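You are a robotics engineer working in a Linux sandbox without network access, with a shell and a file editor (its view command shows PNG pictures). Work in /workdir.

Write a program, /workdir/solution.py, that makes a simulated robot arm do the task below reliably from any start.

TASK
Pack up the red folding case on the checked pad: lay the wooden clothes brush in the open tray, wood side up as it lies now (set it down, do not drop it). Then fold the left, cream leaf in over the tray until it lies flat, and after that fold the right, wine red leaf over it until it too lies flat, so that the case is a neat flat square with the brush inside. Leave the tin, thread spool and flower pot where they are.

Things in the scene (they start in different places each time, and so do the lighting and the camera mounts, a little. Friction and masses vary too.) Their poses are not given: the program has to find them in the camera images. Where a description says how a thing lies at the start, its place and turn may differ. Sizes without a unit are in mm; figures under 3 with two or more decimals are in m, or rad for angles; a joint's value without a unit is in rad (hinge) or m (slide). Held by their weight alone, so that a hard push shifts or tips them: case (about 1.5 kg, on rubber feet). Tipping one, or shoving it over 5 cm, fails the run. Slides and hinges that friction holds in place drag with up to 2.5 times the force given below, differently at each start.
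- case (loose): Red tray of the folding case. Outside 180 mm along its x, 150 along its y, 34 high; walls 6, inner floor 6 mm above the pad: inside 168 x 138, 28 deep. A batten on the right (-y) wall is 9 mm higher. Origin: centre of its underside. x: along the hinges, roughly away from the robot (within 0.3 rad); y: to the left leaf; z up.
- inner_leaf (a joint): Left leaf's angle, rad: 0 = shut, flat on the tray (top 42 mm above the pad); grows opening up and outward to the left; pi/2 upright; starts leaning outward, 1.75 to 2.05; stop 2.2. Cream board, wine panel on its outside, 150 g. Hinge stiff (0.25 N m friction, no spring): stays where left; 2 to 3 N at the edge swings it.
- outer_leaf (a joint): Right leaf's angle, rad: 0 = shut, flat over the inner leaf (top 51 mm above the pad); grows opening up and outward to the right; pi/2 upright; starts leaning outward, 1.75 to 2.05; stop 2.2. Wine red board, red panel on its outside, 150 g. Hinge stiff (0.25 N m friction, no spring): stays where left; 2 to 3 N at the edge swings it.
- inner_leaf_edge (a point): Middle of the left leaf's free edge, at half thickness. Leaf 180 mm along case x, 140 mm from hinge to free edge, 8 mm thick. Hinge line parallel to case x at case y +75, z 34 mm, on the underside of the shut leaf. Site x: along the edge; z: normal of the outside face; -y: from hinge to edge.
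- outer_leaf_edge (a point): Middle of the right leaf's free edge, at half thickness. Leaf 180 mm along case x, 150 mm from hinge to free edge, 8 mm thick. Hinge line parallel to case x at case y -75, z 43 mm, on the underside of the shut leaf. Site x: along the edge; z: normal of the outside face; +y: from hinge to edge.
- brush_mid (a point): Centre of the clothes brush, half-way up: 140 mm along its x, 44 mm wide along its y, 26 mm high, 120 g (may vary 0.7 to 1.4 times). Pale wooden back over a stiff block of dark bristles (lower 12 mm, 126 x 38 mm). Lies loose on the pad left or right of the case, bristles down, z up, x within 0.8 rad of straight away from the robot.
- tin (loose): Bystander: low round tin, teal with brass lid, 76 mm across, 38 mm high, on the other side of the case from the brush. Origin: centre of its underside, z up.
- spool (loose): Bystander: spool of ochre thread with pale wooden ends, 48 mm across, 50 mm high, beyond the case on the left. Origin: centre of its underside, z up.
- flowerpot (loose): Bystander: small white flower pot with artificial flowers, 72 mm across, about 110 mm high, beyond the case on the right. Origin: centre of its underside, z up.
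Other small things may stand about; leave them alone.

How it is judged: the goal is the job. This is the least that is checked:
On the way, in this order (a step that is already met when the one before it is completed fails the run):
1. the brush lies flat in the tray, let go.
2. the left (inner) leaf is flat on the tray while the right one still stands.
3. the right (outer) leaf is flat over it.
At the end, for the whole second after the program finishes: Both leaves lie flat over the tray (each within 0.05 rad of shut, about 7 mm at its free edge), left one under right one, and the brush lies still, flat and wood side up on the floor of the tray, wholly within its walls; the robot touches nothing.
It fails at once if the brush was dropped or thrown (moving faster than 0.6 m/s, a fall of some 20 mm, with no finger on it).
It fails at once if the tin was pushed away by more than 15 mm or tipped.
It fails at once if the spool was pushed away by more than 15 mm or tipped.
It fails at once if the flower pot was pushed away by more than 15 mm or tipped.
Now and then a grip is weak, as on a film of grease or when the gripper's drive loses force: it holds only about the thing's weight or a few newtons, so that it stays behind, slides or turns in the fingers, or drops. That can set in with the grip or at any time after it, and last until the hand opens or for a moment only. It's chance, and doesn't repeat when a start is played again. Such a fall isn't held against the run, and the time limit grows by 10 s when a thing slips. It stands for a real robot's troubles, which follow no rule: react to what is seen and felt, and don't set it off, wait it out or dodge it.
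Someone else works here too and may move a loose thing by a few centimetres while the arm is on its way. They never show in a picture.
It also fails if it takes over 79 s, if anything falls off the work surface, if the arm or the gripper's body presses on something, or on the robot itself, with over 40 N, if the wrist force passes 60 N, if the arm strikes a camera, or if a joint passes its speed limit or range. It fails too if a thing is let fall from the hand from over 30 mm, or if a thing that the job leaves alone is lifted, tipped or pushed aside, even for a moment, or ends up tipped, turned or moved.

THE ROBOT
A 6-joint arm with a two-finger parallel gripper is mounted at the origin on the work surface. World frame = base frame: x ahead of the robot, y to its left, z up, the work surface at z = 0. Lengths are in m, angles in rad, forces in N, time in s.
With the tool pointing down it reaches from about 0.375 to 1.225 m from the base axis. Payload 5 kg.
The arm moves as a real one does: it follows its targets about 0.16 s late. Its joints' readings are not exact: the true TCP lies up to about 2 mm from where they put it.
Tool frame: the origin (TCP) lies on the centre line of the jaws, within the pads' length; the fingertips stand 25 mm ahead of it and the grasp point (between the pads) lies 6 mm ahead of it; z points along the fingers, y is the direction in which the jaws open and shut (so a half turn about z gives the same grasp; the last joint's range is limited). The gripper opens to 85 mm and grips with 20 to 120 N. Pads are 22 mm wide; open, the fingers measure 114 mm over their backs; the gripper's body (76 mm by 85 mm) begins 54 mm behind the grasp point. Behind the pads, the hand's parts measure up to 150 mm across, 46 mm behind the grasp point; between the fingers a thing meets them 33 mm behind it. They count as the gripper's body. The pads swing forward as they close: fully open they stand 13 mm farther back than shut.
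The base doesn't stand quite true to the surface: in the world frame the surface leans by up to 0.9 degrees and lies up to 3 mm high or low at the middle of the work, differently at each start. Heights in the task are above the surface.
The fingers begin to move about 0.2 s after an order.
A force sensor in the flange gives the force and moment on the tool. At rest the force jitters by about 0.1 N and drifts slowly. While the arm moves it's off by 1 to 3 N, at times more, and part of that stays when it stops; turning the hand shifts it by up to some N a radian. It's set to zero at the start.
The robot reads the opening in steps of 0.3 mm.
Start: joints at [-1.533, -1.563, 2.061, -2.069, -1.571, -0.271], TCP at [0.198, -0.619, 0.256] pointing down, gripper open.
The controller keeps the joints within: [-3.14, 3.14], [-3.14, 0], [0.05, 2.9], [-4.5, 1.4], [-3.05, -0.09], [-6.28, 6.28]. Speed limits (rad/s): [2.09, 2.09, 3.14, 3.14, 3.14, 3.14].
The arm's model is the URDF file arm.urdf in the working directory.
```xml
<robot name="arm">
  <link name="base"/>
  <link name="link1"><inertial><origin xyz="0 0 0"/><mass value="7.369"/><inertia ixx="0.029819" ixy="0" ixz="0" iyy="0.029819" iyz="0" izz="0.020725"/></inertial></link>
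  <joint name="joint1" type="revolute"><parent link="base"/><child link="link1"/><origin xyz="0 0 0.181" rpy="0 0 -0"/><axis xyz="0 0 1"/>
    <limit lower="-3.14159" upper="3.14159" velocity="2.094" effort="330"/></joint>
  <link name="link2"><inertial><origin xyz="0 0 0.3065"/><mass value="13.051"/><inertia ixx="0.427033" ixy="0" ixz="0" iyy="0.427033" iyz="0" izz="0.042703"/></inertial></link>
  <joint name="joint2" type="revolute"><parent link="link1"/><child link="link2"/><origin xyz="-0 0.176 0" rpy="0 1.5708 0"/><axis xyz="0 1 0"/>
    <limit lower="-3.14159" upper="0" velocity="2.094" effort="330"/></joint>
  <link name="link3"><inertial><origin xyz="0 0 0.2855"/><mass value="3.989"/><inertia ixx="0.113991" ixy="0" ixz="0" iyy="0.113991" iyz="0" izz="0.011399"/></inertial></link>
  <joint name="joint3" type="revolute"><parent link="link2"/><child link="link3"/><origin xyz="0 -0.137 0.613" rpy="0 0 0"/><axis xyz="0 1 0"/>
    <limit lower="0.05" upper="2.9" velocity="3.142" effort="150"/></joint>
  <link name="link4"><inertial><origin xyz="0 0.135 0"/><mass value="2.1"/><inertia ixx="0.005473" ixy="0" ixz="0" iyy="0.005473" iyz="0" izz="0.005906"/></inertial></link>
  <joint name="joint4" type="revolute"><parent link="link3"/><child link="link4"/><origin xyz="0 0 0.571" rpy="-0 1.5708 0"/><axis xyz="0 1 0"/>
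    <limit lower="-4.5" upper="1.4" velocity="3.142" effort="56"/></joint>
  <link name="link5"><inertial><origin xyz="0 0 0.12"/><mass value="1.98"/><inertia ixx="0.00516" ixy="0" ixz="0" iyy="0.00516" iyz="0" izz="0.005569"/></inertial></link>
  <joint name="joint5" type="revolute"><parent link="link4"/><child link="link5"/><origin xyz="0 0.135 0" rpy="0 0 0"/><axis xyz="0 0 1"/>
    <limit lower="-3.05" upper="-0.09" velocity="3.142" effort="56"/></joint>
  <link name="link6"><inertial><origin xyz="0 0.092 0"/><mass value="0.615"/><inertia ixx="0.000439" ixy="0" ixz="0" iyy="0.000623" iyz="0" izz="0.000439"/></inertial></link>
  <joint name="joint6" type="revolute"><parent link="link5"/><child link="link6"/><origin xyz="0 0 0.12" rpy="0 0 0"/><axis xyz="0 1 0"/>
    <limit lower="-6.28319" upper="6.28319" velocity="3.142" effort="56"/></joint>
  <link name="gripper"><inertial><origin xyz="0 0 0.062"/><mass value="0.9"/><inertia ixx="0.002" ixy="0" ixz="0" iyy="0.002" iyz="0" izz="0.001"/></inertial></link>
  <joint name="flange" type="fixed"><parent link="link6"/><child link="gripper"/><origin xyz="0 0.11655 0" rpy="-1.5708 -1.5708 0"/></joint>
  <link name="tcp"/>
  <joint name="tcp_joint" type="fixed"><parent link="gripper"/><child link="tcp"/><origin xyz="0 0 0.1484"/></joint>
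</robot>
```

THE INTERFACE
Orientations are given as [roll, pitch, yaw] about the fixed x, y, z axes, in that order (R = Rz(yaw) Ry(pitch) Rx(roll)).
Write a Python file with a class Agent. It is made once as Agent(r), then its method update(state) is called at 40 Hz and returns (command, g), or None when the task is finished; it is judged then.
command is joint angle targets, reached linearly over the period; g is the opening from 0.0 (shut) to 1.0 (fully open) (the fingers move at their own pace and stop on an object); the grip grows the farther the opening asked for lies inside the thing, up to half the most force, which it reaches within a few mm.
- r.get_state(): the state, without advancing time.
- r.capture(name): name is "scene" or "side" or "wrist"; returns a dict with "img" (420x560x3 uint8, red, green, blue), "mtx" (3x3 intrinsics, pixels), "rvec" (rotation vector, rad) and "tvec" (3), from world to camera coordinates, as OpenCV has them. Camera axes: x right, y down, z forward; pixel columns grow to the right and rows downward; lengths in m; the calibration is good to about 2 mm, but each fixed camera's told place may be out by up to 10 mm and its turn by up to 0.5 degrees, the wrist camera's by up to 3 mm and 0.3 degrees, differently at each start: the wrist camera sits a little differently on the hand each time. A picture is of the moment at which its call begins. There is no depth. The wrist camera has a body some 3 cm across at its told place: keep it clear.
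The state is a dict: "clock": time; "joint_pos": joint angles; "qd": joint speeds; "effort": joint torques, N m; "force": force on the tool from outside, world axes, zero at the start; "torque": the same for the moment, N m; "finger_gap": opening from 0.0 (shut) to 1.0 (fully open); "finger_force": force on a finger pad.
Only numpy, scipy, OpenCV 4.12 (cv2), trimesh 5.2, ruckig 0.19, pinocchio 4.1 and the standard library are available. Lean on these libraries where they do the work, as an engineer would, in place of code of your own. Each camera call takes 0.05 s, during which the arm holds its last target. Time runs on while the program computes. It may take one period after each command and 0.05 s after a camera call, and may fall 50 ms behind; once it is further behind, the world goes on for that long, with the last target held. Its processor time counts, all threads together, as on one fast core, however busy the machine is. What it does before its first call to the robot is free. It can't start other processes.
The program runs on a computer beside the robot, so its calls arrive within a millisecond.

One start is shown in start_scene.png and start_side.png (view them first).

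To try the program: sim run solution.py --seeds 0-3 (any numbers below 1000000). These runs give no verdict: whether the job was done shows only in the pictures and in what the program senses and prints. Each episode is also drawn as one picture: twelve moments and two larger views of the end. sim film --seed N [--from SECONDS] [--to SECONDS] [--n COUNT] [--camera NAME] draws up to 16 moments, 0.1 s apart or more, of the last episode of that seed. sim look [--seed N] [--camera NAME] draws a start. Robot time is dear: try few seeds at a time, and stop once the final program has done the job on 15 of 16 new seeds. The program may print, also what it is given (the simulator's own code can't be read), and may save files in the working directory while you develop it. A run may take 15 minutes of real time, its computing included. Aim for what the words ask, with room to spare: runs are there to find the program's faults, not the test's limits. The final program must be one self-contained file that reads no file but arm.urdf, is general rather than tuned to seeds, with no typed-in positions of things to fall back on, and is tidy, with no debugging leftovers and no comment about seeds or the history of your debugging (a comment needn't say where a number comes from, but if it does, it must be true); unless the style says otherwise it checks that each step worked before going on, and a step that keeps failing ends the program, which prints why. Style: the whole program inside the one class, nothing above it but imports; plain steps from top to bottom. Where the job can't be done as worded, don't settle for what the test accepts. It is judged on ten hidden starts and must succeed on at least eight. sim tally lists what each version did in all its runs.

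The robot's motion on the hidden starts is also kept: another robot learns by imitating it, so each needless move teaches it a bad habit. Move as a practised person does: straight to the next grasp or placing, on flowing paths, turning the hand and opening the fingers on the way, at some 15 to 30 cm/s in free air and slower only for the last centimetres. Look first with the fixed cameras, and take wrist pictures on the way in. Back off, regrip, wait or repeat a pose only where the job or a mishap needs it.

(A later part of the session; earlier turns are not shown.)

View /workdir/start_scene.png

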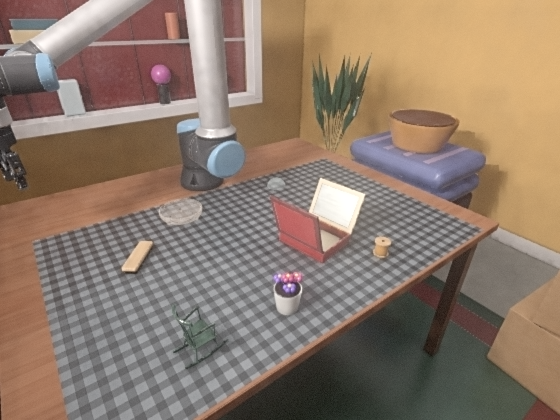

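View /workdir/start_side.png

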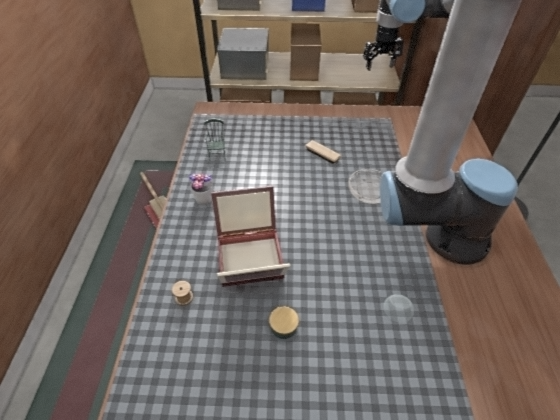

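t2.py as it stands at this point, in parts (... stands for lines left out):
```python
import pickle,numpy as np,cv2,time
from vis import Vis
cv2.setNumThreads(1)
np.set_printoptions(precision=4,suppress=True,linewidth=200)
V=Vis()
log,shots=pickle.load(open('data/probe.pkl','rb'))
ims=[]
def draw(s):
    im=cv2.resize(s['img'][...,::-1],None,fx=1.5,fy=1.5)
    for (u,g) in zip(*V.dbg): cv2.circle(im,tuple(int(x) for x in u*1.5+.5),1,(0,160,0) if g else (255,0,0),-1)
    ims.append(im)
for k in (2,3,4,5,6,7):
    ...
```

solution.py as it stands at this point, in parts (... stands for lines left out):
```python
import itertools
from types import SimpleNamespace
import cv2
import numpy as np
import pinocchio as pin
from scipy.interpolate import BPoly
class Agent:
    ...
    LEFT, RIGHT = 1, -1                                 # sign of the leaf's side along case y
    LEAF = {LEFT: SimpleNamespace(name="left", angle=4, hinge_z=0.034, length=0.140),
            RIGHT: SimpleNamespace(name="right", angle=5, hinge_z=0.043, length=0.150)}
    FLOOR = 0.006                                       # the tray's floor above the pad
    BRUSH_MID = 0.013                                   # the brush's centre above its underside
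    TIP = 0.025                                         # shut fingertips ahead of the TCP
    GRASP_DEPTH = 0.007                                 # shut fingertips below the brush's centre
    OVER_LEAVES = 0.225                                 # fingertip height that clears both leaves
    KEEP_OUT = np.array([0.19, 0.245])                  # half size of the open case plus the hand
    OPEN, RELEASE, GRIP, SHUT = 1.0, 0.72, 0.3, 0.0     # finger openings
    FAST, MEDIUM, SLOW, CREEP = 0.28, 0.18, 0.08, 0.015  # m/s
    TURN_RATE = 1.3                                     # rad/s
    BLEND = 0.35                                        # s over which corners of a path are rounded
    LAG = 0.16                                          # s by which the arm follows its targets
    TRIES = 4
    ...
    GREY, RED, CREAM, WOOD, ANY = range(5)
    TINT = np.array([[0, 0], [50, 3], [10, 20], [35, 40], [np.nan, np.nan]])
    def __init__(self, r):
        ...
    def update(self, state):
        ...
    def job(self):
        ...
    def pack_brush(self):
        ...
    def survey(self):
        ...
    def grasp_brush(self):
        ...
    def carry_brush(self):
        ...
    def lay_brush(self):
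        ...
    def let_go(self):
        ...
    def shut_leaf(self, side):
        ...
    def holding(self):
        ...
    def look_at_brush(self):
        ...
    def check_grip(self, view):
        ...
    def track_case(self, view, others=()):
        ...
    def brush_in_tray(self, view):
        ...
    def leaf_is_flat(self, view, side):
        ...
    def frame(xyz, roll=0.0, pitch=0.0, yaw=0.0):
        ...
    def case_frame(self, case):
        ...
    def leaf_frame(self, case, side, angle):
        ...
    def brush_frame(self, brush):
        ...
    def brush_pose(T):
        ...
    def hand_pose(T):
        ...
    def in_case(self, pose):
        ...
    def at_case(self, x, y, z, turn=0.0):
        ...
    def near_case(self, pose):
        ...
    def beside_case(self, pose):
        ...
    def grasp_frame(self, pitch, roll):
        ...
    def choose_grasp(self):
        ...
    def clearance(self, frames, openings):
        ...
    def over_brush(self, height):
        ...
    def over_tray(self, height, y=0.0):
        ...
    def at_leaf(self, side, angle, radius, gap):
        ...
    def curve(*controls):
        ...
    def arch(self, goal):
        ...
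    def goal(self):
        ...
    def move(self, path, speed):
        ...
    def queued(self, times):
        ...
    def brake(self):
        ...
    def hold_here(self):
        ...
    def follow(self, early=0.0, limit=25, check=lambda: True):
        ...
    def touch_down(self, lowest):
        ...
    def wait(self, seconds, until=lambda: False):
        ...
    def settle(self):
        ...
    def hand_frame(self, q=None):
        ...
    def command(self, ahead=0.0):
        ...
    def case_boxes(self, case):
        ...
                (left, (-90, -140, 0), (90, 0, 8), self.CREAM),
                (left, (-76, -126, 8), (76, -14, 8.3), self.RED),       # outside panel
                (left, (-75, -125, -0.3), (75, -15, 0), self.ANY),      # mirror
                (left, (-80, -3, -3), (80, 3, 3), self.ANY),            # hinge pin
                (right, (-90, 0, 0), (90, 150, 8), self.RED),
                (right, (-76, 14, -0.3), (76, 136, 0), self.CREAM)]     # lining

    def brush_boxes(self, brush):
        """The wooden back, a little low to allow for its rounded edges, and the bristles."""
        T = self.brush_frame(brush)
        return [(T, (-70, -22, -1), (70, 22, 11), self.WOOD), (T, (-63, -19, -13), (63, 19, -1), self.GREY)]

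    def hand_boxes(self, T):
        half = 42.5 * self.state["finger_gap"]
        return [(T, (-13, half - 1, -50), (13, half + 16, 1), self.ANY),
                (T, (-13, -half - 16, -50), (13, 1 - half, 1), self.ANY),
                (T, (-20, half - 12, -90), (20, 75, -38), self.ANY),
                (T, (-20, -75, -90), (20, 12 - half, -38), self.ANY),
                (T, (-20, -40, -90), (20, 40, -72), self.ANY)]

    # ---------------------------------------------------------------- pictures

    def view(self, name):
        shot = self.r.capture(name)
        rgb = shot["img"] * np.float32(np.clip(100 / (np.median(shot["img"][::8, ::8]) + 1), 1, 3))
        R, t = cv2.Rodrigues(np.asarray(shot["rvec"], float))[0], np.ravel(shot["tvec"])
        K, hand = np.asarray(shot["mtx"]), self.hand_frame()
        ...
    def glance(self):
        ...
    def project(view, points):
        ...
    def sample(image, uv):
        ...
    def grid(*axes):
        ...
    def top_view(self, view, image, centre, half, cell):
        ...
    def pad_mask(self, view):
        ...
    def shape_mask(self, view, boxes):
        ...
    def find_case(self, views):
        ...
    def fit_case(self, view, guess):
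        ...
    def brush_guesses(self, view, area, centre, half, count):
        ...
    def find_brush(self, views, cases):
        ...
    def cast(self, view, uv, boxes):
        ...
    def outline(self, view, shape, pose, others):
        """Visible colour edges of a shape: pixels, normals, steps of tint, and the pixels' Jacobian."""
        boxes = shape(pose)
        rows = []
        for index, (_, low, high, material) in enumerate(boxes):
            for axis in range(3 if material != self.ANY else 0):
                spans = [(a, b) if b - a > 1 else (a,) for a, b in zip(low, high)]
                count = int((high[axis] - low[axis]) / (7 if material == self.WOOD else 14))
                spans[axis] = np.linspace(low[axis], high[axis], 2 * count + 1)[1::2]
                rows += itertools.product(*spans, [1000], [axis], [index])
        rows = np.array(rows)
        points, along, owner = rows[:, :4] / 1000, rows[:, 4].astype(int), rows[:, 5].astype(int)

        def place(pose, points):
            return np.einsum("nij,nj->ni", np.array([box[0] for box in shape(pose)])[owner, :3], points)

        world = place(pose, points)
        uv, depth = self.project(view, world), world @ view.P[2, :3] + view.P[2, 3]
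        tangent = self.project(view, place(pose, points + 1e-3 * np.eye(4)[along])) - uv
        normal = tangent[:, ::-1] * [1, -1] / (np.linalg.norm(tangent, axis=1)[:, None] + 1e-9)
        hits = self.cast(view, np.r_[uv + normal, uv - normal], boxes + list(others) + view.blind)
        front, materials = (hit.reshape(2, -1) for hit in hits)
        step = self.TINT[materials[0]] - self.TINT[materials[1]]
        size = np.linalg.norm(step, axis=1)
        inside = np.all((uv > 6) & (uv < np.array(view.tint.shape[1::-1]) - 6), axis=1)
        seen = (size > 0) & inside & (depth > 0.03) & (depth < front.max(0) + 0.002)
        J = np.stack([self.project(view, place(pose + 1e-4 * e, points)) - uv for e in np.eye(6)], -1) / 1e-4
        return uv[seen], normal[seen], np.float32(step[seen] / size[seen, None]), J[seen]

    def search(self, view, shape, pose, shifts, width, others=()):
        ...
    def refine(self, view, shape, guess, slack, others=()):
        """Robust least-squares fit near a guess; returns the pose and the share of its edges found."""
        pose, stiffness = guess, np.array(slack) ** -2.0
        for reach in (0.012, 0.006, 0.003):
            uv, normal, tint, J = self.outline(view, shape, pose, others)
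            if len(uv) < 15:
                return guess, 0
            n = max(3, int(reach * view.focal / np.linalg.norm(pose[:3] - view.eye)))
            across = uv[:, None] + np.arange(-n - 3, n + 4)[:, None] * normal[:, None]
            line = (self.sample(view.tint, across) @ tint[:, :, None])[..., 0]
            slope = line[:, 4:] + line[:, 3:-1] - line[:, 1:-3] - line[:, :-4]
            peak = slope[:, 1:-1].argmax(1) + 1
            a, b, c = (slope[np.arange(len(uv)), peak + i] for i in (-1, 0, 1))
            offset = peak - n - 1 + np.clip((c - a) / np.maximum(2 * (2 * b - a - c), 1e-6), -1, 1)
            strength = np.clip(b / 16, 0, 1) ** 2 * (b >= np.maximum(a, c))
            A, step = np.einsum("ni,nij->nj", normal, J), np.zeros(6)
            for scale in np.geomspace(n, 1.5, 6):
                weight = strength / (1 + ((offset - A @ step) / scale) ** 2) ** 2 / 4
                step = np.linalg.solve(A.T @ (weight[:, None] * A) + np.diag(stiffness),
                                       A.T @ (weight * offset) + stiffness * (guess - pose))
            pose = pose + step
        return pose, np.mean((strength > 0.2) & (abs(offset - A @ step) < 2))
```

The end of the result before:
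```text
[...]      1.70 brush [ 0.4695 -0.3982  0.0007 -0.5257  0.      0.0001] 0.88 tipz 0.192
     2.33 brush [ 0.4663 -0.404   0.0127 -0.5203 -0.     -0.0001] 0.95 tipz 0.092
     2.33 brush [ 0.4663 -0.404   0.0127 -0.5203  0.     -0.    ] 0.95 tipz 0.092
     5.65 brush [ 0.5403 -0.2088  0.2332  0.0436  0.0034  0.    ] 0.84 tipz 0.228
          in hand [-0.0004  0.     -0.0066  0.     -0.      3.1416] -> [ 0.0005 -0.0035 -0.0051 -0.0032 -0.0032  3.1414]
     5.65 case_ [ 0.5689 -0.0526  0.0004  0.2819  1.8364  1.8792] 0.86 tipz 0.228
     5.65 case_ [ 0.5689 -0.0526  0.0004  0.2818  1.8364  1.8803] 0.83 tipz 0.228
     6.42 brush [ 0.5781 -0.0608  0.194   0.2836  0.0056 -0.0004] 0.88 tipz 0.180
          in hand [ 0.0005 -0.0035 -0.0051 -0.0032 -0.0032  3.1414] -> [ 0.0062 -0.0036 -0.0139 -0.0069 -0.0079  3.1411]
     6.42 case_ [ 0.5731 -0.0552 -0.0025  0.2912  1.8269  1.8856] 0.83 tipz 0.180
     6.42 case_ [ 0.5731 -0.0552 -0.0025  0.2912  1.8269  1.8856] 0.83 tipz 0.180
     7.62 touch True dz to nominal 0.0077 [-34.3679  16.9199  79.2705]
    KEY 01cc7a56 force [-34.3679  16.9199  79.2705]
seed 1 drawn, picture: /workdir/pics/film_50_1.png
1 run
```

```bash
cd /workdir; cat > ana.py <<'E'
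import pickle,numpy as np,cv2,sys
from solution import Agent
np.set_printoptions(precision=4,suppress=True,linewidth=200)
A=Agent(None)
log,shots=pickle.load(open(f'data/r{sys.argv[1]}.pkl','rb'))
t0,t1=float(sys.argv[2]),float(sys.argv[3]); step=int(sys.argv[4]) if len(sys.argv)>4 else 1
for st,c,T,cpu,case in log[::step]:
    if t0<=st['clock']<=t1 and c is not None: print('%.3f'%st['clock'],'cmd',A.hand_frame(c[0])[:3,3],'is',T[:3,3],'F',st['force'].round(1),'gap %.3f ff %.1f cpu %.3f'%(st['finger_gap'],st['finger_force'],cpu))
E
python ana.py 1 7.1 8; python ana.py 1 2.2 3.9; python - <<'E'
import pickle,numpy as np,cv2
from solution import Agent
np.set_printoptions(precision=4,suppress=True,linewidth=200)
A=Agent(None)
log,shots=pickle.load(open(f'data/r1.pkl','rb'))
ims=[]
for s in shots[2:]:
    T=A.hand_frame(s['st']['joint_pos']); R=cv2.Rodrigues(np.array(s['rvec']))[0]
    print(s['st']['clock'],T[:3,:3].T@(-R.T@np.ravel(s['tvec'])-T[:3,3])); ims.append(s['img'][...,::-1])
cv2.imwrite('z.png',np.vstack([np.hstack(ims[:2]),np.hstack(ims[2:4])]))
print([(round(l[0]['clock'],2),round(l[3],3)) for l in log if l[3]>.01])
E
```

View /workdir/z.png

```text
7.100 cmd [ 0.5685 -0.0596  0.0412] is [ 0.5689 -0.0582  0.0675] F [ 0.5  7.3 -1.1] gap 0.502 ff 61.0 cpu 0.001
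7.125 cmd [ 0.5684 -0.0598  0.0376] is [ 0.5689 -0.0585  0.0638] F [ 0.6  7.8 -0.5] gap 0.502 ff 61.0 cpu 0.000
7.150 cmd [ 0.5684 -0.06    0.0343] is [ 0.5688 -0.0586  0.06  ] F [ 0.9  8.2 -1.3] gap 0.502 ff 61.0 cpu 0.000
7.175 cmd [ 0.5683 -0.0601  0.0311] is [ 0.5688 -0.0588  0.0563] F [ 0.4  7.4 -1.7] gap 0.502 ff 61.0 cpu 0.000
7.200 cmd [ 0.5683 -0.0602  0.0282] is [ 0.5687 -0.059   0.0526] F [ 0.4  7.1 -1.8] gap 0.502 ff 61.0 cpu 0.000
7.225 cmd [ 0.5683 -0.0603  0.0256] is [ 0.5686 -0.0592  0.0489] F [ 0.9  6.2 -2.5] gap 0.502 ff 61.0 cpu 0.001
7.250 cmd [ 0.5683 -0.0603  0.0232] is [ 0.5686 -0.0594  0.0453] F [ 0.7  6.6 -1.9] gap 0.502 ff 61.0 cpu 0.000
7.275 cmd [ 0.5682 -0.0603  0.0209] is [ 0.5685 -0.0596  0.0418] F [ 1.3  5.9 -2.2] gap 0.502 ff 61.0 cpu 0.000
7.300 cmd [ 0.5682 -0.0604  0.0188] is [ 0.5684 -0.0597  0.0385] F [ 0.8  5.9 -2.4] gap 0.502 ff 61.0 cpu 0.000
7.325 cmd [ 0.5682 -0.0604  0.0168] is [ 0.5684 -0.0599  0.0353] F [ 0.7  6.1 -1.5] gap 0.502 ff 61.0 cpu 0.000
7.350 cmd [ 0.5682 -0.0604  0.0149] is [ 0.5684 -0.06    0.0323] F [ 0.1  6.2 -1.7] gap 0.502 ff 61.0 cpu 0.000
7.375 cmd [ 0.5682 -0.0604  0.0131] is [ 0.5682 -0.06    0.0294] F [ 0.5  6.6 -1.6] gap 0.502 ff 61.0 cpu 0.000
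7.400 cmd [ 0.5682 -0.0604  0.0115] is [ 0.5682 -0.0601  0.0267] F [ 1.   6.4 -1.8] gap 0.502 ff 61.0 cpu 0.000
7.425 cmd [ 0.5682 -0.0604  0.0101] is [ 0.5682 -0.0601  0.0243] F [ 0.7  6.7 -1.8] gap 0.502 ff 61.0 cpu 0.000
7.450 cmd [ 0.5682 -0.0604  0.0089] is [ 0.5681 -0.0602  0.0219] F [ 1.3  7.  -1.1] gap 0.502 ff 61.0 cpu 0.001
7.475 cmd [ 0.5682 -0.0604  0.0079] is [ 0.5681 -0.0602  0.0197] F [ 1.1  6.8 -0.9] gap 0.502 ff 61.0 cpu 0.001
7.500 cmd [ 0.5682 -0.0604  0.0072] is [ 0.5681 -0.0603  0.0176] F [ 1.   6.7 -1. ] gap 0.502 ff 61.0 cpu 0.001
7.525 cmd [ 0.5682 -0.0604  0.0066] is [ 0.5681 -0.0602  0.0158] F [ 0.5  6.6 -2. ] gap 0.502 ff 61.0 cpu 0.000
7.550 cmd [ 0.5682 -0.0604  0.0061] is [ 0.5681 -0.0603  0.0141] F [ 0.8  6.4 -1.8] gap 0.502 ff 61.0 cpu 0.000
7.575 cmd [ 0.5682 -0.0604  0.0057] is [ 0.5681 -0.0603  0.0126] F [ 0.9  6.7 -1.7] gap 0.502 ff 61.0 cpu 0.000
7.600 cmd [ 0.5682 -0.0604  0.0054] is [ 0.568  -0.0603  0.0112] F [3.4 7.9 1.9] gap 0.502 ff 61.6 cpu 0.001
7.625 cmd [ 0.5683 -0.0604  0.0103] is [ 0.5683 -0.0604  0.0103] F [-34.4  16.9  79.3] gap 0.502 ff 70.9 cpu 0.001
2.200 cmd [ 0.4675 -0.4031  0.0753] is [ 0.4656 -0.4066  0.0989] F [ 2.8  3.7 -0.8] gap 1.001 ff 0.0 cpu 0.000
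2.225 cmd [ 0.4678 -0.4022  0.0689] is [ 0.466  -0.4061  0.0954] F [3.5 3.9 0.1] gap 1.001 ff 0.0 cpu 0.000
2.250 cmd [ 0.4678 -0.4022  0.0689] is [ 0.4662 -0.4056  0.0921] F [ 3.   3.6 -0.3] gap 1.001 ff 0.0 cpu 0.023
2.325 cmd [ 0.4684 -0.4009  0.0592] is [ 0.4671 -0.4042  0.0818] F [ 2.3  3.1 -0.4] gap 1.001 ff 0.0 cpu 0.012
2.350 cmd [ 0.4686 -0.4005  0.056 ] is [ 0.4672 -0.4037  0.0787] F [ 2.3  3.5 -0.9] gap 1.001 ff 0.0 cpu 0.000
2.375 cmd [ 0.4687 -0.4001  0.0529] is [ 0.4673 -0.4032  0.076 ] F [1.5 3.9 0.2] gap 1.001 ff 0.0 cpu 0.000
2.400 cmd [ 0.4689 -0.3997  0.0499] is [ 0.4675 -0.4029  0.0734] F [2.1 2.6 2.5] gap 1.001 ff 0.0 cpu 0.000
2.425 cmd [ 0.469  -0.3994  0.0473] is [ 0.4678 -0.4026  0.0704] F [2.  2.5 0.9] gap 1.001 ff 0.0 cpu 0.000
2.450 cmd [ 0.469  -0.3993  0.0451] is [ 0.4681 -0.4022  0.0671] F [1.9 2.4 0.7] gap 1.001 ff 0.0 cpu 0.001
2.475 cmd [ 0.4689 -0.3994  0.0434] is [ 0.4682 -0.4017  0.0638] F [ 2.1  2.9 -0.2] gap 1.001 ff 0.0 cpu 0.000
2.500 cmd [ 0.4687 -0.3997  0.0424] is [ 0.4684 -0.4012  0.0604] F [ 2.4  3.6 -0. ] gap 1.001 ff 0.0 cpu 0.001
2.525 cmd [ 0.4685 -0.4002  0.042 ] is [ 0.4685 -0.4008  0.0572] F [1.8 3.9 0.4] gap 1.001 ff 0.0 cpu 0.000
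2.550 cmd [ 0.4681 -0.4008  0.042 ] is [ 0.4686 -0.4005  0.0543] F [ 2.   3.6 -0.9] gap 1.001 ff 0.0 cpu 0.000
2.575 cmd [ 0.4677 -0.4015  0.0421] is [ 0.4686 -0.4001  0.0515] F [ 2.2  4.1 -0.9] gap 1.001 ff 0.0 cpu 0.001
2.600 cmd [ 0.4673 -0.4022  0.0422] is [ 0.4686 -0.4     0.0493] F [ 1.8  3.9 -0.8] gap 1.001 ff 0.0 cpu 0.000
2.625 cmd [ 0.467  -0.4028  0.0421] is [ 0.4685 -0.4     0.0474] F [ 2.1  3.9 -0.5] gap 1.001 ff 0.0 cpu 0.000
2.650 cmd [ 0.4667 -0.4033  0.0416] is [ 0.4683 -0.4001  0.0459] F [ 2.2  3.8 -0.2] gap 1.001 ff 0.0 cpu 0.000
2.675 cmd [ 0.4665 -0.4037  0.0406] is [ 0.4681 -0.4003  0.0449] F [ 2.4  3.3 -0.3] gap 1.001 ff 0.0 cpu 0.000
2.700 cmd [ 0.4664 -0.4039  0.0392] is [ 0.4679 -0.4007  0.0441] F [1.9 3.3 0.1] gap 1.001 ff 0.0 cpu 0.000
2.725 cmd [ 0.4663 -0.404   0.0375] is [ 0.4677 -0.4012  0.0435] F [ 2.   2.9 -0. ] gap 1.001 ff 0.0 cpu 0.000
2.750 cmd [ 0.4663 -0.404   0.0356] is [ 0.4675 -0.4016  0.0429] F [2.1 3.1 0.6] gap 1.001 ff 0.0 cpu 0.000
2.775 cmd [ 0.4663 -0.404   0.0337] is [ 0.4673 -0.4021  0.0423] F [1.6 3.2 0.9] gap 1.001 ff 0.0 cpu 0.000
2.800 cmd [ 0.4663 -0.404   0.0317] is [ 0.4671 -0.4026  0.0416] F [1.8 3.2 1. ] gap 1.001 ff 0.0 cpu 0.001
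2.825 cmd [ 0.4663 -0.404   0.0297] is [ 0.467  -0.403   0.0406] F [2.  3.1 0.9] gap 1.001 ff 0.0 cpu 0.000
2.850 cmd [ 0.4663 -0.404   0.0277] is [ 0.4668 -0.4033  0.0395] F [2.2 3.1 0.9] gap 1.001 ff 0.0 cpu 0.000
2.875 cmd [ 0.4663 -0.404   0.0257] is [ 0.4668 -0.4036  0.0381] F [1.8 3.5 0.6] gap 1.001 ff 0.0 cpu 0.000
2.900 cmd [ 0.4663 -0.404   0.0237] is [ 0.4666 -0.4037  0.0366] F [1.5 3.3 0.4] gap 1.001 ff 0.0 cpu 0.000
2.925 cmd [ 0.4663 -0.404   0.0217] is [ 0.4666 -0.4038  0.035 ] F [1.4 3.1 0.7] gap 1.001 ff 0.0 cpu 0.000
2.950 cmd [ 0.4663 -0.404   0.0197] is [ 0.4665 -0.4039  0.0332] F [1.2 3.  0.5] gap 1.001 ff 0.0 cpu 0.000
2.975 cmd [ 0.4663 -0.404   0.0177] is [ 0.4665 -0.404   0.0314] F [1.1 3.2 0.2] gap 1.001 ff 0.0 cpu 0.000
3.000 cmd [ 0.4663 -0.404   0.0157] is [ 0.4664 -0.404   0.0295] F [1.2 2.9 0.3] gap 1.001 ff 0.0 cpu 0.001
3.025 cmd [ 0.4663 -0.404   0.0138] is [ 0.4664 -0.404   0.0276] F [2.3 2.6 0.6] gap 1.001 ff 0.0 cpu 0.000
3.050 cmd [ 0.4663 -0.404   0.0119] is [ 0.4664 -0.404   0.0257] F [ 2.   2.6 -0. ] gap 1.001 ff 0.0 cpu 0.000
3.075 cmd [ 0.4663 -0.404   0.0103] is [ 0.4664 -0.404   0.0238] F [1.7 2.9 0.1] gap 1.001 ff 0.0 cpu 0.000
3.100 cmd [ 0.4663 -0.404   0.0089] is [ 0.4664 -0.4041  0.0218] F [1.6 3.2 0.2] gap 1.001 ff 0.0 cpu 0.000
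3.125 cmd [ 0.4663 -0.404   0.0078] is [ 0.4663 -0.4041  0.0199] F [2.  2.9 0.5] gap 1.001 ff 0.0 cpu 0.000
3.150 cmd [ 0.4663 -0.404   0.0069] is [ 0.4663 -0.4041  0.0179] F [2.3 3.4 0.5] gap 1.001 ff 0.0 cpu 0.001
3.175 cmd [ 0.4663 -0.404   0.0063] is [ 0.4663 -0.4041  0.0161] F [ 2.2  2.9 -0. ] gap 1.001 ff 0.0 cpu 0.000
3.200 cmd [ 0.4663 -0.404   0.006 ] is [ 0.4663 -0.404   0.0143] F [ 2.6  3.3 -0.5] gap 1.001 ff 0.0 cpu 0.000
3.225 cmd [ 0.4663 -0.404   0.0058] is [ 0.4663 -0.404   0.0127] F [ 2.6  3.3 -0.5] gap 1.001 ff 0.0 cpu 0.000
3.250 cmd [ 0.4663 -0.404   0.0057] is [ 0.4663 -0.404   0.0113] F [ 2.5  3.6 -0.9] gap 1.001 ff 0.0 cpu 0.000
3.275 cmd [ 0.4663 -0.404   0.0057] is [ 0.4662 -0.404   0.01  ] F [ 2.4  3.2 -0.7] gap 0.972 ff 0.0 cpu 0.000
3.300 cmd [ 0.4663 -0.404   0.0057] is [ 0.4663 -0.404   0.009 ] F [ 1.6  3.  -0.3] gap 0.934 ff 0.0 cpu 0.000
3.325 cmd [ 0.4663 -0.404   0.0057] is [ 0.4662 -0.4039  0.0081] F [ 1.7  3.4 -0.2] gap 0.898 ff 0.0 cpu 0.000
3.350 cmd [ 0.4663 -0.404   0.0057] is [ 0.4662 -0.4039  0.0075] F [ 1.4  2.7 -0.2] gap 0.856 ff 0.0 cpu 0.000
3.375 cmd [ 0.4663 -0.404   0.0057] is [ 0.4662 -0.404   0.007 ] F [ 1.6  3.4 -0.1] gap 0.817 ff 0.0 cpu 0.001
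3.400 cmd [ 0.4663 -0.404   0.0057] is [ 0.4663 -0.4039  0.0066] F [1.8 3.1 0.4] gap 0.774 ff 0.0 cpu 0.000
3.425 cmd [ 0.4663 -0.404   0.0057] is [ 0.4662 -0.4039  0.0063] F [2.1 3.6 0.2] gap 0.736 ff 0.0 cpu 0.002
3.450 cmd [ 0.4663 -0.404   0.0057] is [ 0.4663 -0.4039  0.0062] F [1.7 3.6 0.3] gap 0.693 ff 0.0 cpu 0.000
3.475 cmd [ 0.4663 -0.404   0.0057] is [ 0.4662 -0.404   0.006 ] F [2.2 3.2 0.2] gap 0.647 ff 0.0 cpu 0.000
3.500 cmd [ 0.4663 -0.404   0.0057] is [ 0.4663 -0.404   0.0059] F [1.9 3.5 0.1] gap 0.605 ff 0.0 cpu 0.000
3.525 cmd [ 0.4663 -0.404   0.0057] is [ 0.4663 -0.404   0.0059] F [1.5 3.1 0.6] gap 0.559 ff 0.0 cpu 0.000
3.550 cmd [ 0.4663 -0.404   0.0057] is [ 0.4663 -0.4041  0.0059] F [1.2 4.  2.6] gap 0.516 ff 2.2 cpu 0.000
3.575 cmd [ 0.4663 -0.404   0.0057] is [ 0.4665 -0.4043  0.0061] F [3.2 3.5 5.1] gap 0.502 ff 61.7 cpu 0.000
3.600 cmd [ 0.4663 -0.404   0.0057] is [ 0.4665 -0.4043  0.0061] F [0.6 4.8 8.2] gap 0.502 ff 62.1 cpu 0.000
3.625 cmd [ 0.4663 -0.404   0.0057] is [ 0.4665 -0.4044  0.0061] F [ 0.6  5.5 10.3] gap 0.502 ff 62.4 cpu 0.000
3.650 cmd [ 0.4663 -0.404   0.0057] is [ 0.4665 -0.4043  0.0061] F [ 0.3  5.9 10.7] gap 0.502 ff 62.4 cpu 0.000
3.675 cmd [ 0.4663 -0.404   0.0057] is [ 0.4665 -0.4044  0.0061] F [ 0.4  5.7 11. ] gap 0.502 ff 62.4 cpu 0.000
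3.700 cmd [ 0.4663 -0.404   0.0057] is [ 0.4665 -0.4044  0.0061] F [ 0.3  5.9 10.9] gap 0.502 ff 62.4 cpu 0.001
3.725 cmd [ 0.4663 -0.404   0.0057] is [ 0.4665 -0.4043  0.0061] F [ 0.4  6.  10.9] gap 0.502 ff 62.4 cpu 0.001
3.750 cmd [ 0.4663 -0.404   0.0057] is [ 0.4665 -0.4044  0.0061] F [ 0.5  6.  10.9] gap 0.502 ff 62.4 cpu 0.000
3.775 cmd [ 0.4663 -0.404   0.0058] is [ 0.4665 -0.4043  0.0061] F [ 0.3  5.9 11.2] gap 0.502 ff 62.4 cpu 0.000
3.800 cmd [ 0.4663 -0.404   0.0061] is [ 0.4665 -0.4044  0.0061] F [ 0.4  6.  10.9] gap 0.502 ff 62.4 cpu 0.000
3.825 cmd [ 0.4663 -0.404   0.0066] is [ 0.4666 -0.4044  0.0061] F [ 0.4  5.8 10.5] gap 0.502 ff 62.4 cpu 0.000
3.850 cmd [ 0.4663 -0.404   0.0075] is [ 0.4665 -0.4044  0.0061] F [1.  5.4 9.1] gap 0.502 ff 62.3 cpu 0.001
3.875 cmd [ 0.4663 -0.404   0.0088] is [ 0.4665 -0.4043  0.0061] F [2.5 3.9 4.8] gap 0.502 ff 61.8 cpu 0.000
3.900 cmd [ 0.4663 -0.404   0.0105] is [ 0.4665 -0.4043  0.0062] F [2.2 2.8 0.4] gap 0.502 ff 61.3 cpu 0.000
1.625 [ 0.0655  0.0176 -0.1429]
2.25 [ 0.0655  0.0176 -0.1429]
5.65 [ 0.0655  0.0176 -0.1429]
6.425 [ 0.0655  0.0176 -0.1429]
[(0.0, 0.602), (1.62, 0.029), (1.7, 0.012), (2.25, 0.023), (2.33, 0.012), (5.65, 0.035), (6.42, 0.041)]
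```

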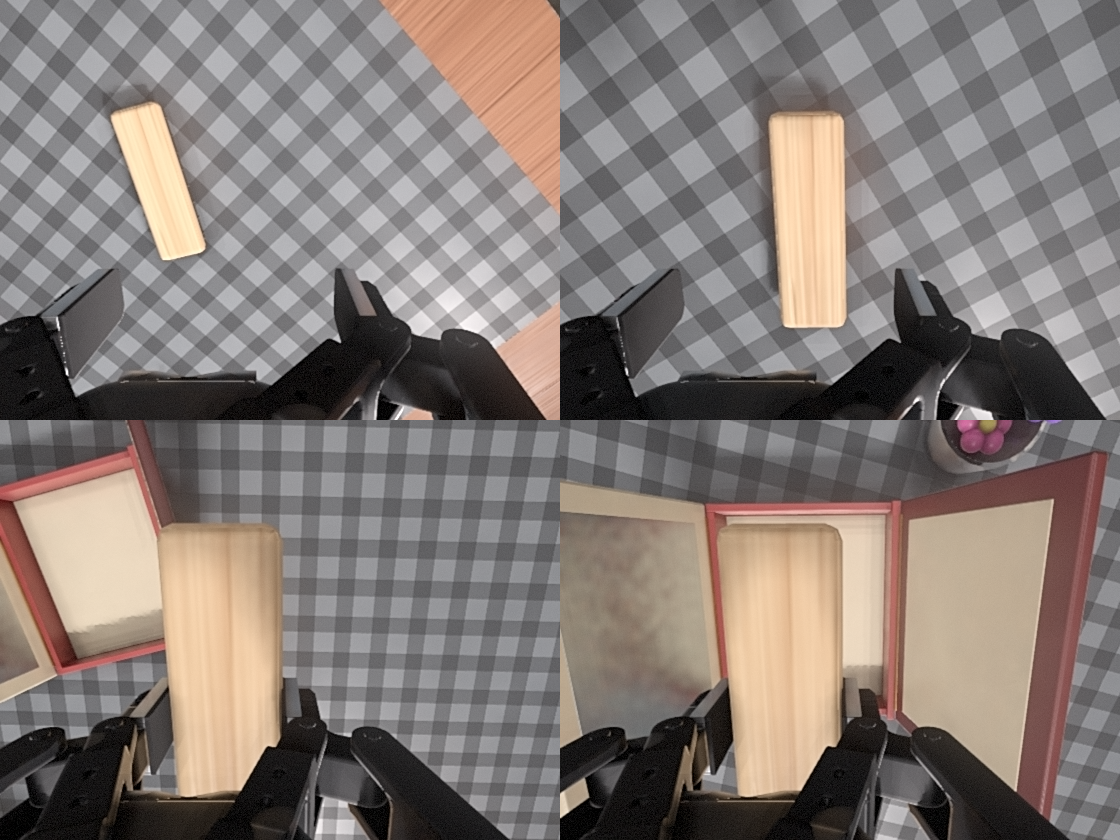

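```bash
cd /workdir; python - <<'E'
import pickle,numpy as np,cv2
from solution import Agent
from scipy.optimize import least_squares
from scipy.signal import lfilter
np.set_printoptions(precision=4,suppress=True,linewidth=200)
log,shots=pickle.load(open(f'data/r1.pkl','rb'))
L=[l for l in log if 0.5<l[0]['clock']<7.58]
t=np.array([l[0]['clock'] for l in L]);u=np.array([l[1][0] for l in L]);q=np.array([l[0]['joint_pos'] for l in L])
tt=[t[0]];uu=[u[0]]
for i in range(1,len(t)):
    if t[i]-t[i-1]>.03 and 0: pass
    tt+=[t[i]+1e-6,t[i]+.025]; uu+=[u[i-1],u[i]]
tt=np.array(tt);uu=np.array(uu); g=np.arange(t[0],t[-1],.001)
def sim(p,j):
    x=np.interp(g-p[0],tt,uu[:,j])-uu[0,j]
    for tau in p[1:]: a=np.exp(-.001/tau); x=lfilter([1-a],[1,-a],x)
    return np.interp(t,g,x)+uu[0,j]
r=least_squares(lambda p:np.concatenate([sim(p,j)-q[:,j] for j in range(6)]),[.02,.11,.02]); print(r.x,np.std(r.fun))
class R:
    def capture(s,n): return s.d
r=R();A=Agent(r); ims=[]
for s,p in zip(shots[2:],([0.4696,-0.3981,0.0004,-0.5254,0,0],[0.4663,-0.404,0.0127,-0.5203,0,0],[0.5403,-0.2088,0.2332,0.0436,0.0034,0],[0.5781,-0.0608,0.194,0.2836,0.0056,0])):
    r.d=s;A.state=s['st'];v=A.view('wrist'); p=np.array(p,float)
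    uv,n,c,J=A.outline(v,A.brush_boxes,p,[]); lo=uv.min(0).astype(int)-15; k=3
    row=[]
    for im in (s['img'][...,::-1],cv2.cvtColor(np.clip(v.tint@np.float32([1.3,1.5])+30,0,255).astype(np.uint8),cv2.COLOR_GRAY2BGR)):
        im=cv2.resize(im[lo[1]:lo[1]+240,lo[0]:lo[0]+150],None,fx=k,fy=k,interpolation=cv2.INTER_NEAREST)
        for a in uv: cv2.circle(im,tuple(int(x) for x in (a-lo+.5)*k),2,(255,0,0),-1)
        row.append(im)
    ims.append(np.vstack(row))
cv2.imwrite('z.png',np.hstack(ims))
E
```

View /workdir/z.png

```text
[0.0422 0.0805 0.0312] 0.0006127868977864278
```

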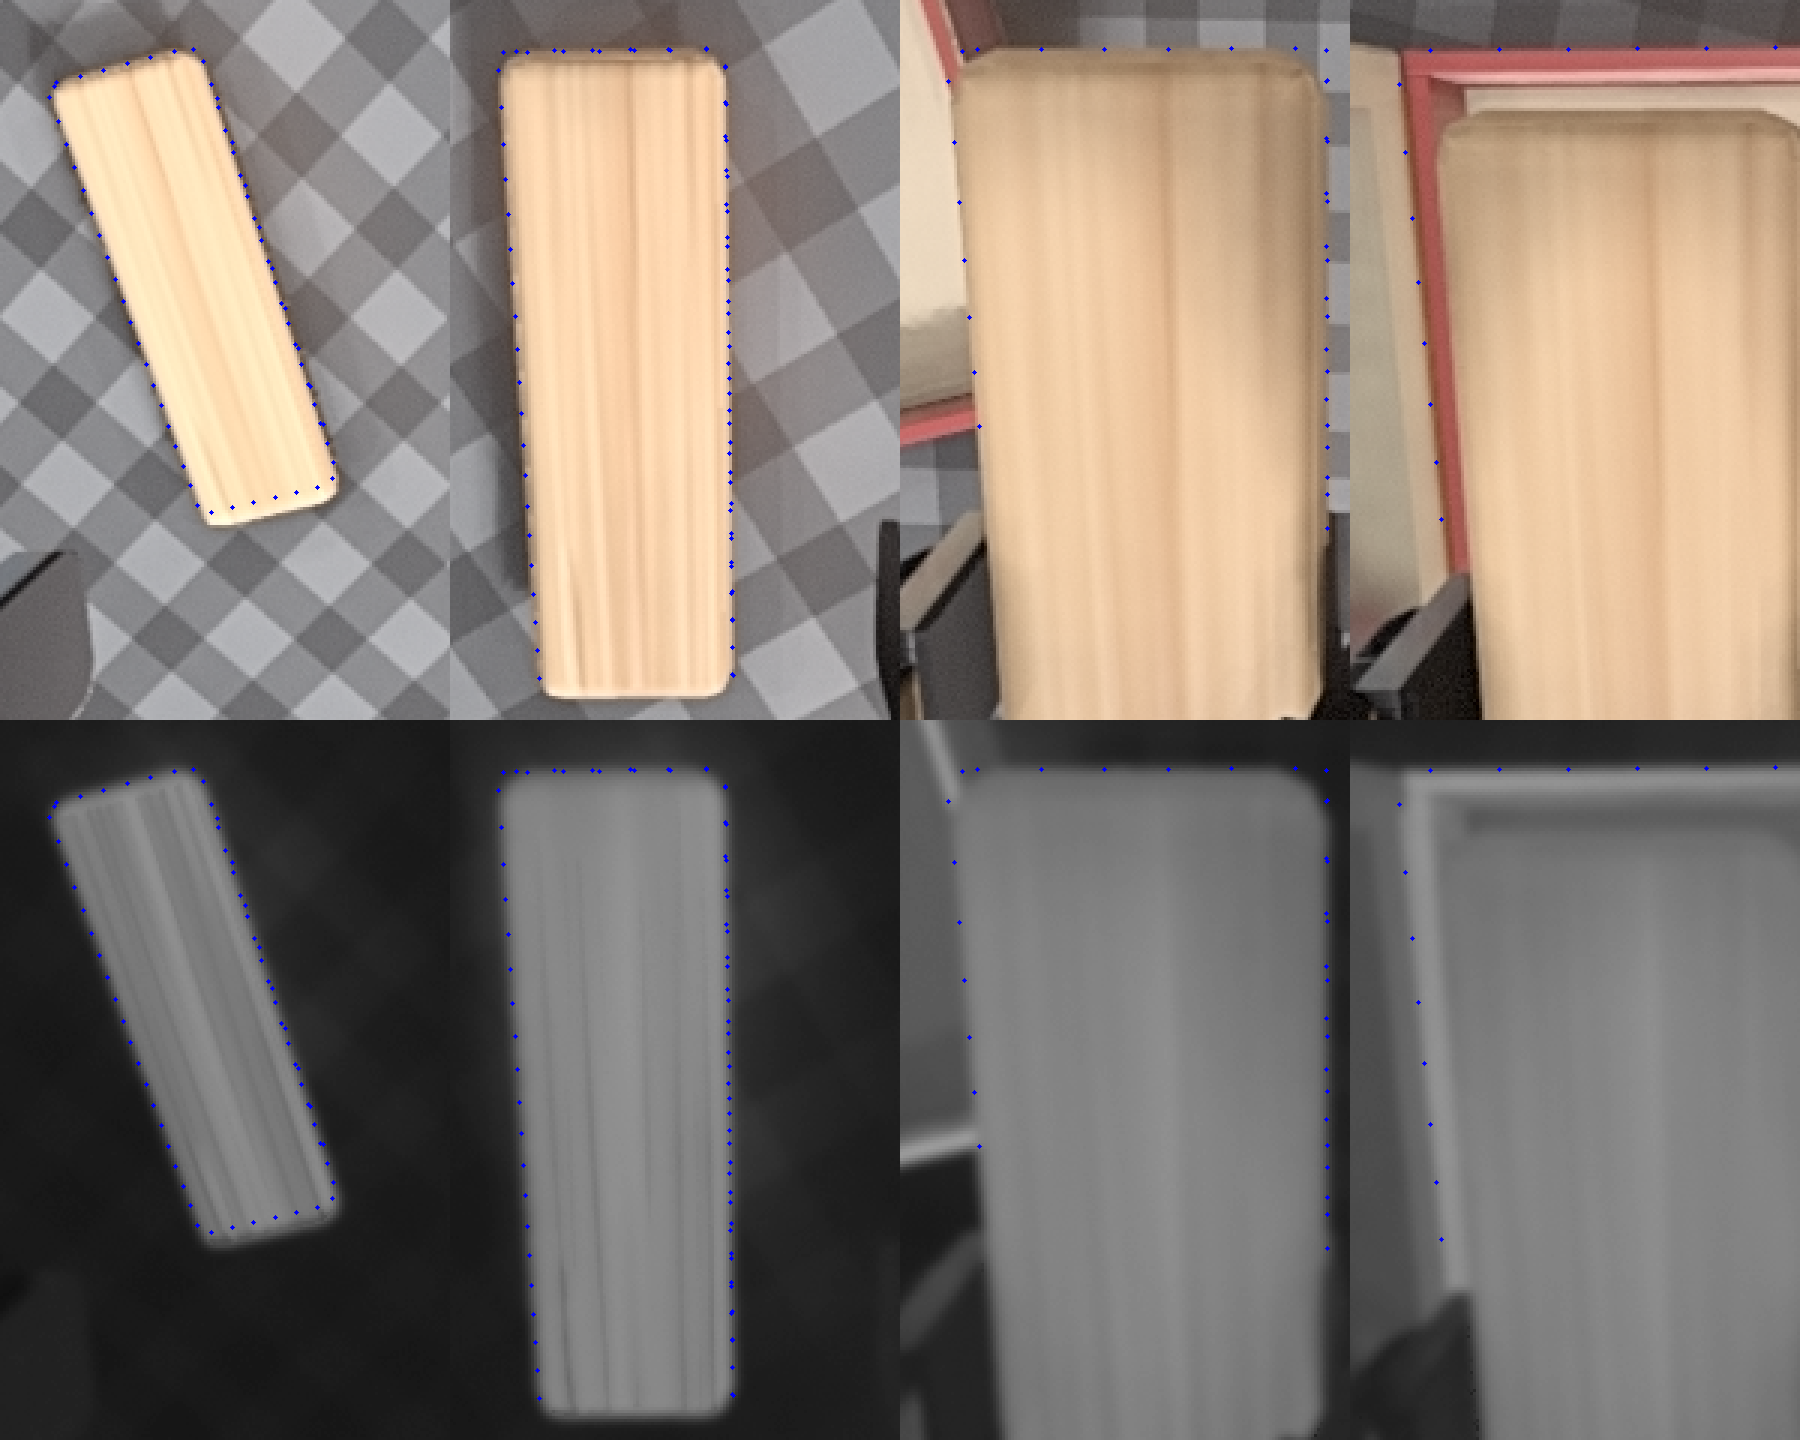

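```bash
cd /workdir; cat > ed.py <<'E'
s=open('solution.py').read()
def rep(a,b):
    global s
    assert s.count(a)==1,(s.count(a),a); s=s.replace(a,b)
def block(a,b,new):
    global s
    i=s.index(a); j=s.index(b,i) if b else len(s); s=s[:i]+new+s[j:]
def save(): open('solution.py','w').write(s)
E
python - <<'E'
from ed import *
block('    def brush_boxes(','    # ---------------------------------------------------------------- pictures','''    def brush_boxes(self, brush):
        """The wooden back, without its rounded top and bottom edges, and the bristles."""
        T = self.brush_frame(brush)
        return [(T, (-70, -22, 3), (70, 22, 10), self.WOOD), (T, (-63, -19, -13), (63, 19, -1), self.GREY)]

    def hand_boxes(self, T):
        """Roughly what the fingers, their links and the palm hide from the wrist camera."""
        half = 42.5 * self.state["finger_gap"]
        tip = 2 - 13 * self.state["finger_gap"] ** 2
        right = [((-13, half - 1, -60), (13, half + 12, tip)), ((-16, half, -90), (16, 75, tip - 45)),
                 ((-20, half / 2, -100), (20, half + 15, tip - 55)), ((-20, 0, -110), (20, 40, -86))]
        return [(frame, low, high, self.ANY) for frame in (T, T @ np.diag([1, -1, 1, 1])) for low, high in right]

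''')
block('            line = (self.sample(view.tint, across)','            A, step = ','''            line = self.sample(view.tint, across)
            steps = line[:, 4:] + line[:, 3:-1] - line[:, 1:-3] - line[:, :-4]
            slope = (steps @ tint[:, :, None])[..., 0]
            off_colour = abs(steps @ (tint[:, ::-1] * [1, -1])[:, :, None])[..., 0]
            a, b, c = slope[:, :-2], slope[:, 1:-1], slope[:, 2:]
            clear = np.maximum(b - 0.7 * off_colour[:, 1:-1], 0) * (b >= np.maximum(a, c))
            peak = (np.tanh(clear / 30) * (1 - abs(np.linspace(-0.4, 0.4, 2 * n + 1)))).argmax(1)
            a, b, c, clear = (value[np.arange(len(uv)), peak] for value in (a, b, c, clear))
            offset = peak - n + np.clip((c - a) / np.maximum(2 * (2 * b - a - c), 1e-6), -1, 1)
            strength = np.minimum(clear / 12, 1) ** 2
''')
rep('''                count = int((high[axis] - low[axis]) / (7 if material == self.WOOD else 14))
''','''                count = 0 if high[axis] - low[axis] < 30 else 12
''')
save()
E
cat > t4.py <<'E'
import pickle,numpy as np,cv2
from solution import Agent
np.set_printoptions(precision=4,suppress=True,linewidth=200)
class R:
    def capture(s,n): return s.d
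r=R();A=Agent(r); ims=[]
def V(s):
    r.d=s;A.state=s['st'];return A.view('wrist')
def draw(s,v,shape,p,others=[]):
    im=s['img'][...,::-1].copy(); uv=A.outline(v,shape,p,others)[0]
    g=A.grid(np.arange(0,560,5),np.arange(0,420,5)); m=A.cast(v,g,v.blind)[1]
    for a in g[m==A.ANY]: im[a[1],a[0]]=(0,255,0)
    for a in uv: cv2.circle(im,tuple(int(x) for x in a+.5),1,(255,0,0),-1)
    ims.append(im)
one=np.ones((420,560),np.float32)
_,P=pickle.load(open(f'data/probe.pkl','rb')); _,S=pickle.load(open(f'data/r1.pkl','rb'))
for s,c in [(P[k],[.5,-.43,.013]) for k in (2,3,4,5,6,7)]+[(S[k],[.46,-.4,.013]) for k in (2,3)]:
    v=V(s); g=A.brush_guesses(v,one,np.array(c),.17,1)[0]; p,q=A.refine(v,A.brush_boxes,g,[.02,.02,.01,.2,.003,.003]); print(p,q,v.hand[2,3])
    if s is P[4] or s is P[5] or s is S[3]: draw(s,v,A.brush_boxes,p)
for k in (8,9,12):
    v=V(P[k]); A.case=np.array([.49,.083,.001,-.238,1.921,1.959]); A.track_case(v); print(A.case,A.refine(v,A.case_boxes,A.case,[.02,.02,.005,.1,.03,.03])[1]); draw(P[k],v,A.case_boxes,A.case)
ih=A.frame([0,0,-.007],np.pi)
for k in (4,5):
    v=V(S[k]); A.case=np.array([.573,-.056,-.002,.272,1.837,1.893]); g=A.brush_pose(v.hand@ih); A.track_case(v,A.brush_boxes(g)); print(A.case)
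    p,q=A.refine(v,A.brush_boxes,g,[.01,.01,.01,.05,.1,.01],A.case_boxes(A.case)); print('  ih',A.brush_pose(np.linalg.inv(v.hand)@A.brush_frame(p)),q); draw(S[k],v,A.brush_boxes,p,A.case_boxes(A.case))
draw(S[k],v,A.case_boxes,A.case,A.brush_boxes(p))
cv2.imwrite('z.png',np.vstack([np.hstack(ims[i*3:i*3+3]) for i in range(3)]))
E
python t4.py
```

View /workdir/z.png

```text
[ 0.4858 -0.438   0.0069 -0.1182  0.      0.0002] 0.9861111111111112 0.22213386311697197
[ 0.4873 -0.4412  0.0081 -0.1193 -0.0002  0.    ] 0.9642857142857143 0.19262718848712537
[ 0.5044 -0.4494  0.0082 -0.1194 -0.0001  0.0001] 0.9152542372881356 0.060221151377869236
[ 0.5044 -0.4494  0.0085 -0.1195 -0.      0.0001] 0.9215686274509803 0.06001313517245396
[ 0.5046 -0.4495  0.009  -0.1214 -0.      0.    ] 0.9473684210526315 0.12547638056674576
[ 0.5056 -0.4502  0.01   -0.1189 -0.      0.0001] 0.9666666666666667 0.24903451638870516
[ 0.465  -0.4025  0.0149 -0.5267  0.     -0.0001] 0.9795918367346939 0.19171950867257884
[ 0.4661 -0.4041  0.016  -0.5201  0.0002 -0.    ] 0.9305555555555556 0.09206428322367496
[ 0.4794  0.0768 -0.0011 -0.2304  1.9223  1.9761] 0.9518716577540107
[ 0.4823  0.0748  0.0004 -0.2342  1.9304  1.9724] 0.9834254143646409
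[ 0.4855  0.0711  0.0026 -0.2299  1.9207  1.96  ] 0.6878612716763006
[ 0.5689 -0.0528  0.0007  0.2828  1.8403  1.8801]
  ih [ 0.0008 -0.0039 -0.0047  0.0044  0.0221  3.1414] 0.9024390243902439
[ 0.5732 -0.0551 -0.0036  0.2907  1.8263  1.8933]
  ih [ 0.0069 -0.0036 -0.0076 -0.0073 -0.002   3.1415] 0.8461538461538461
```

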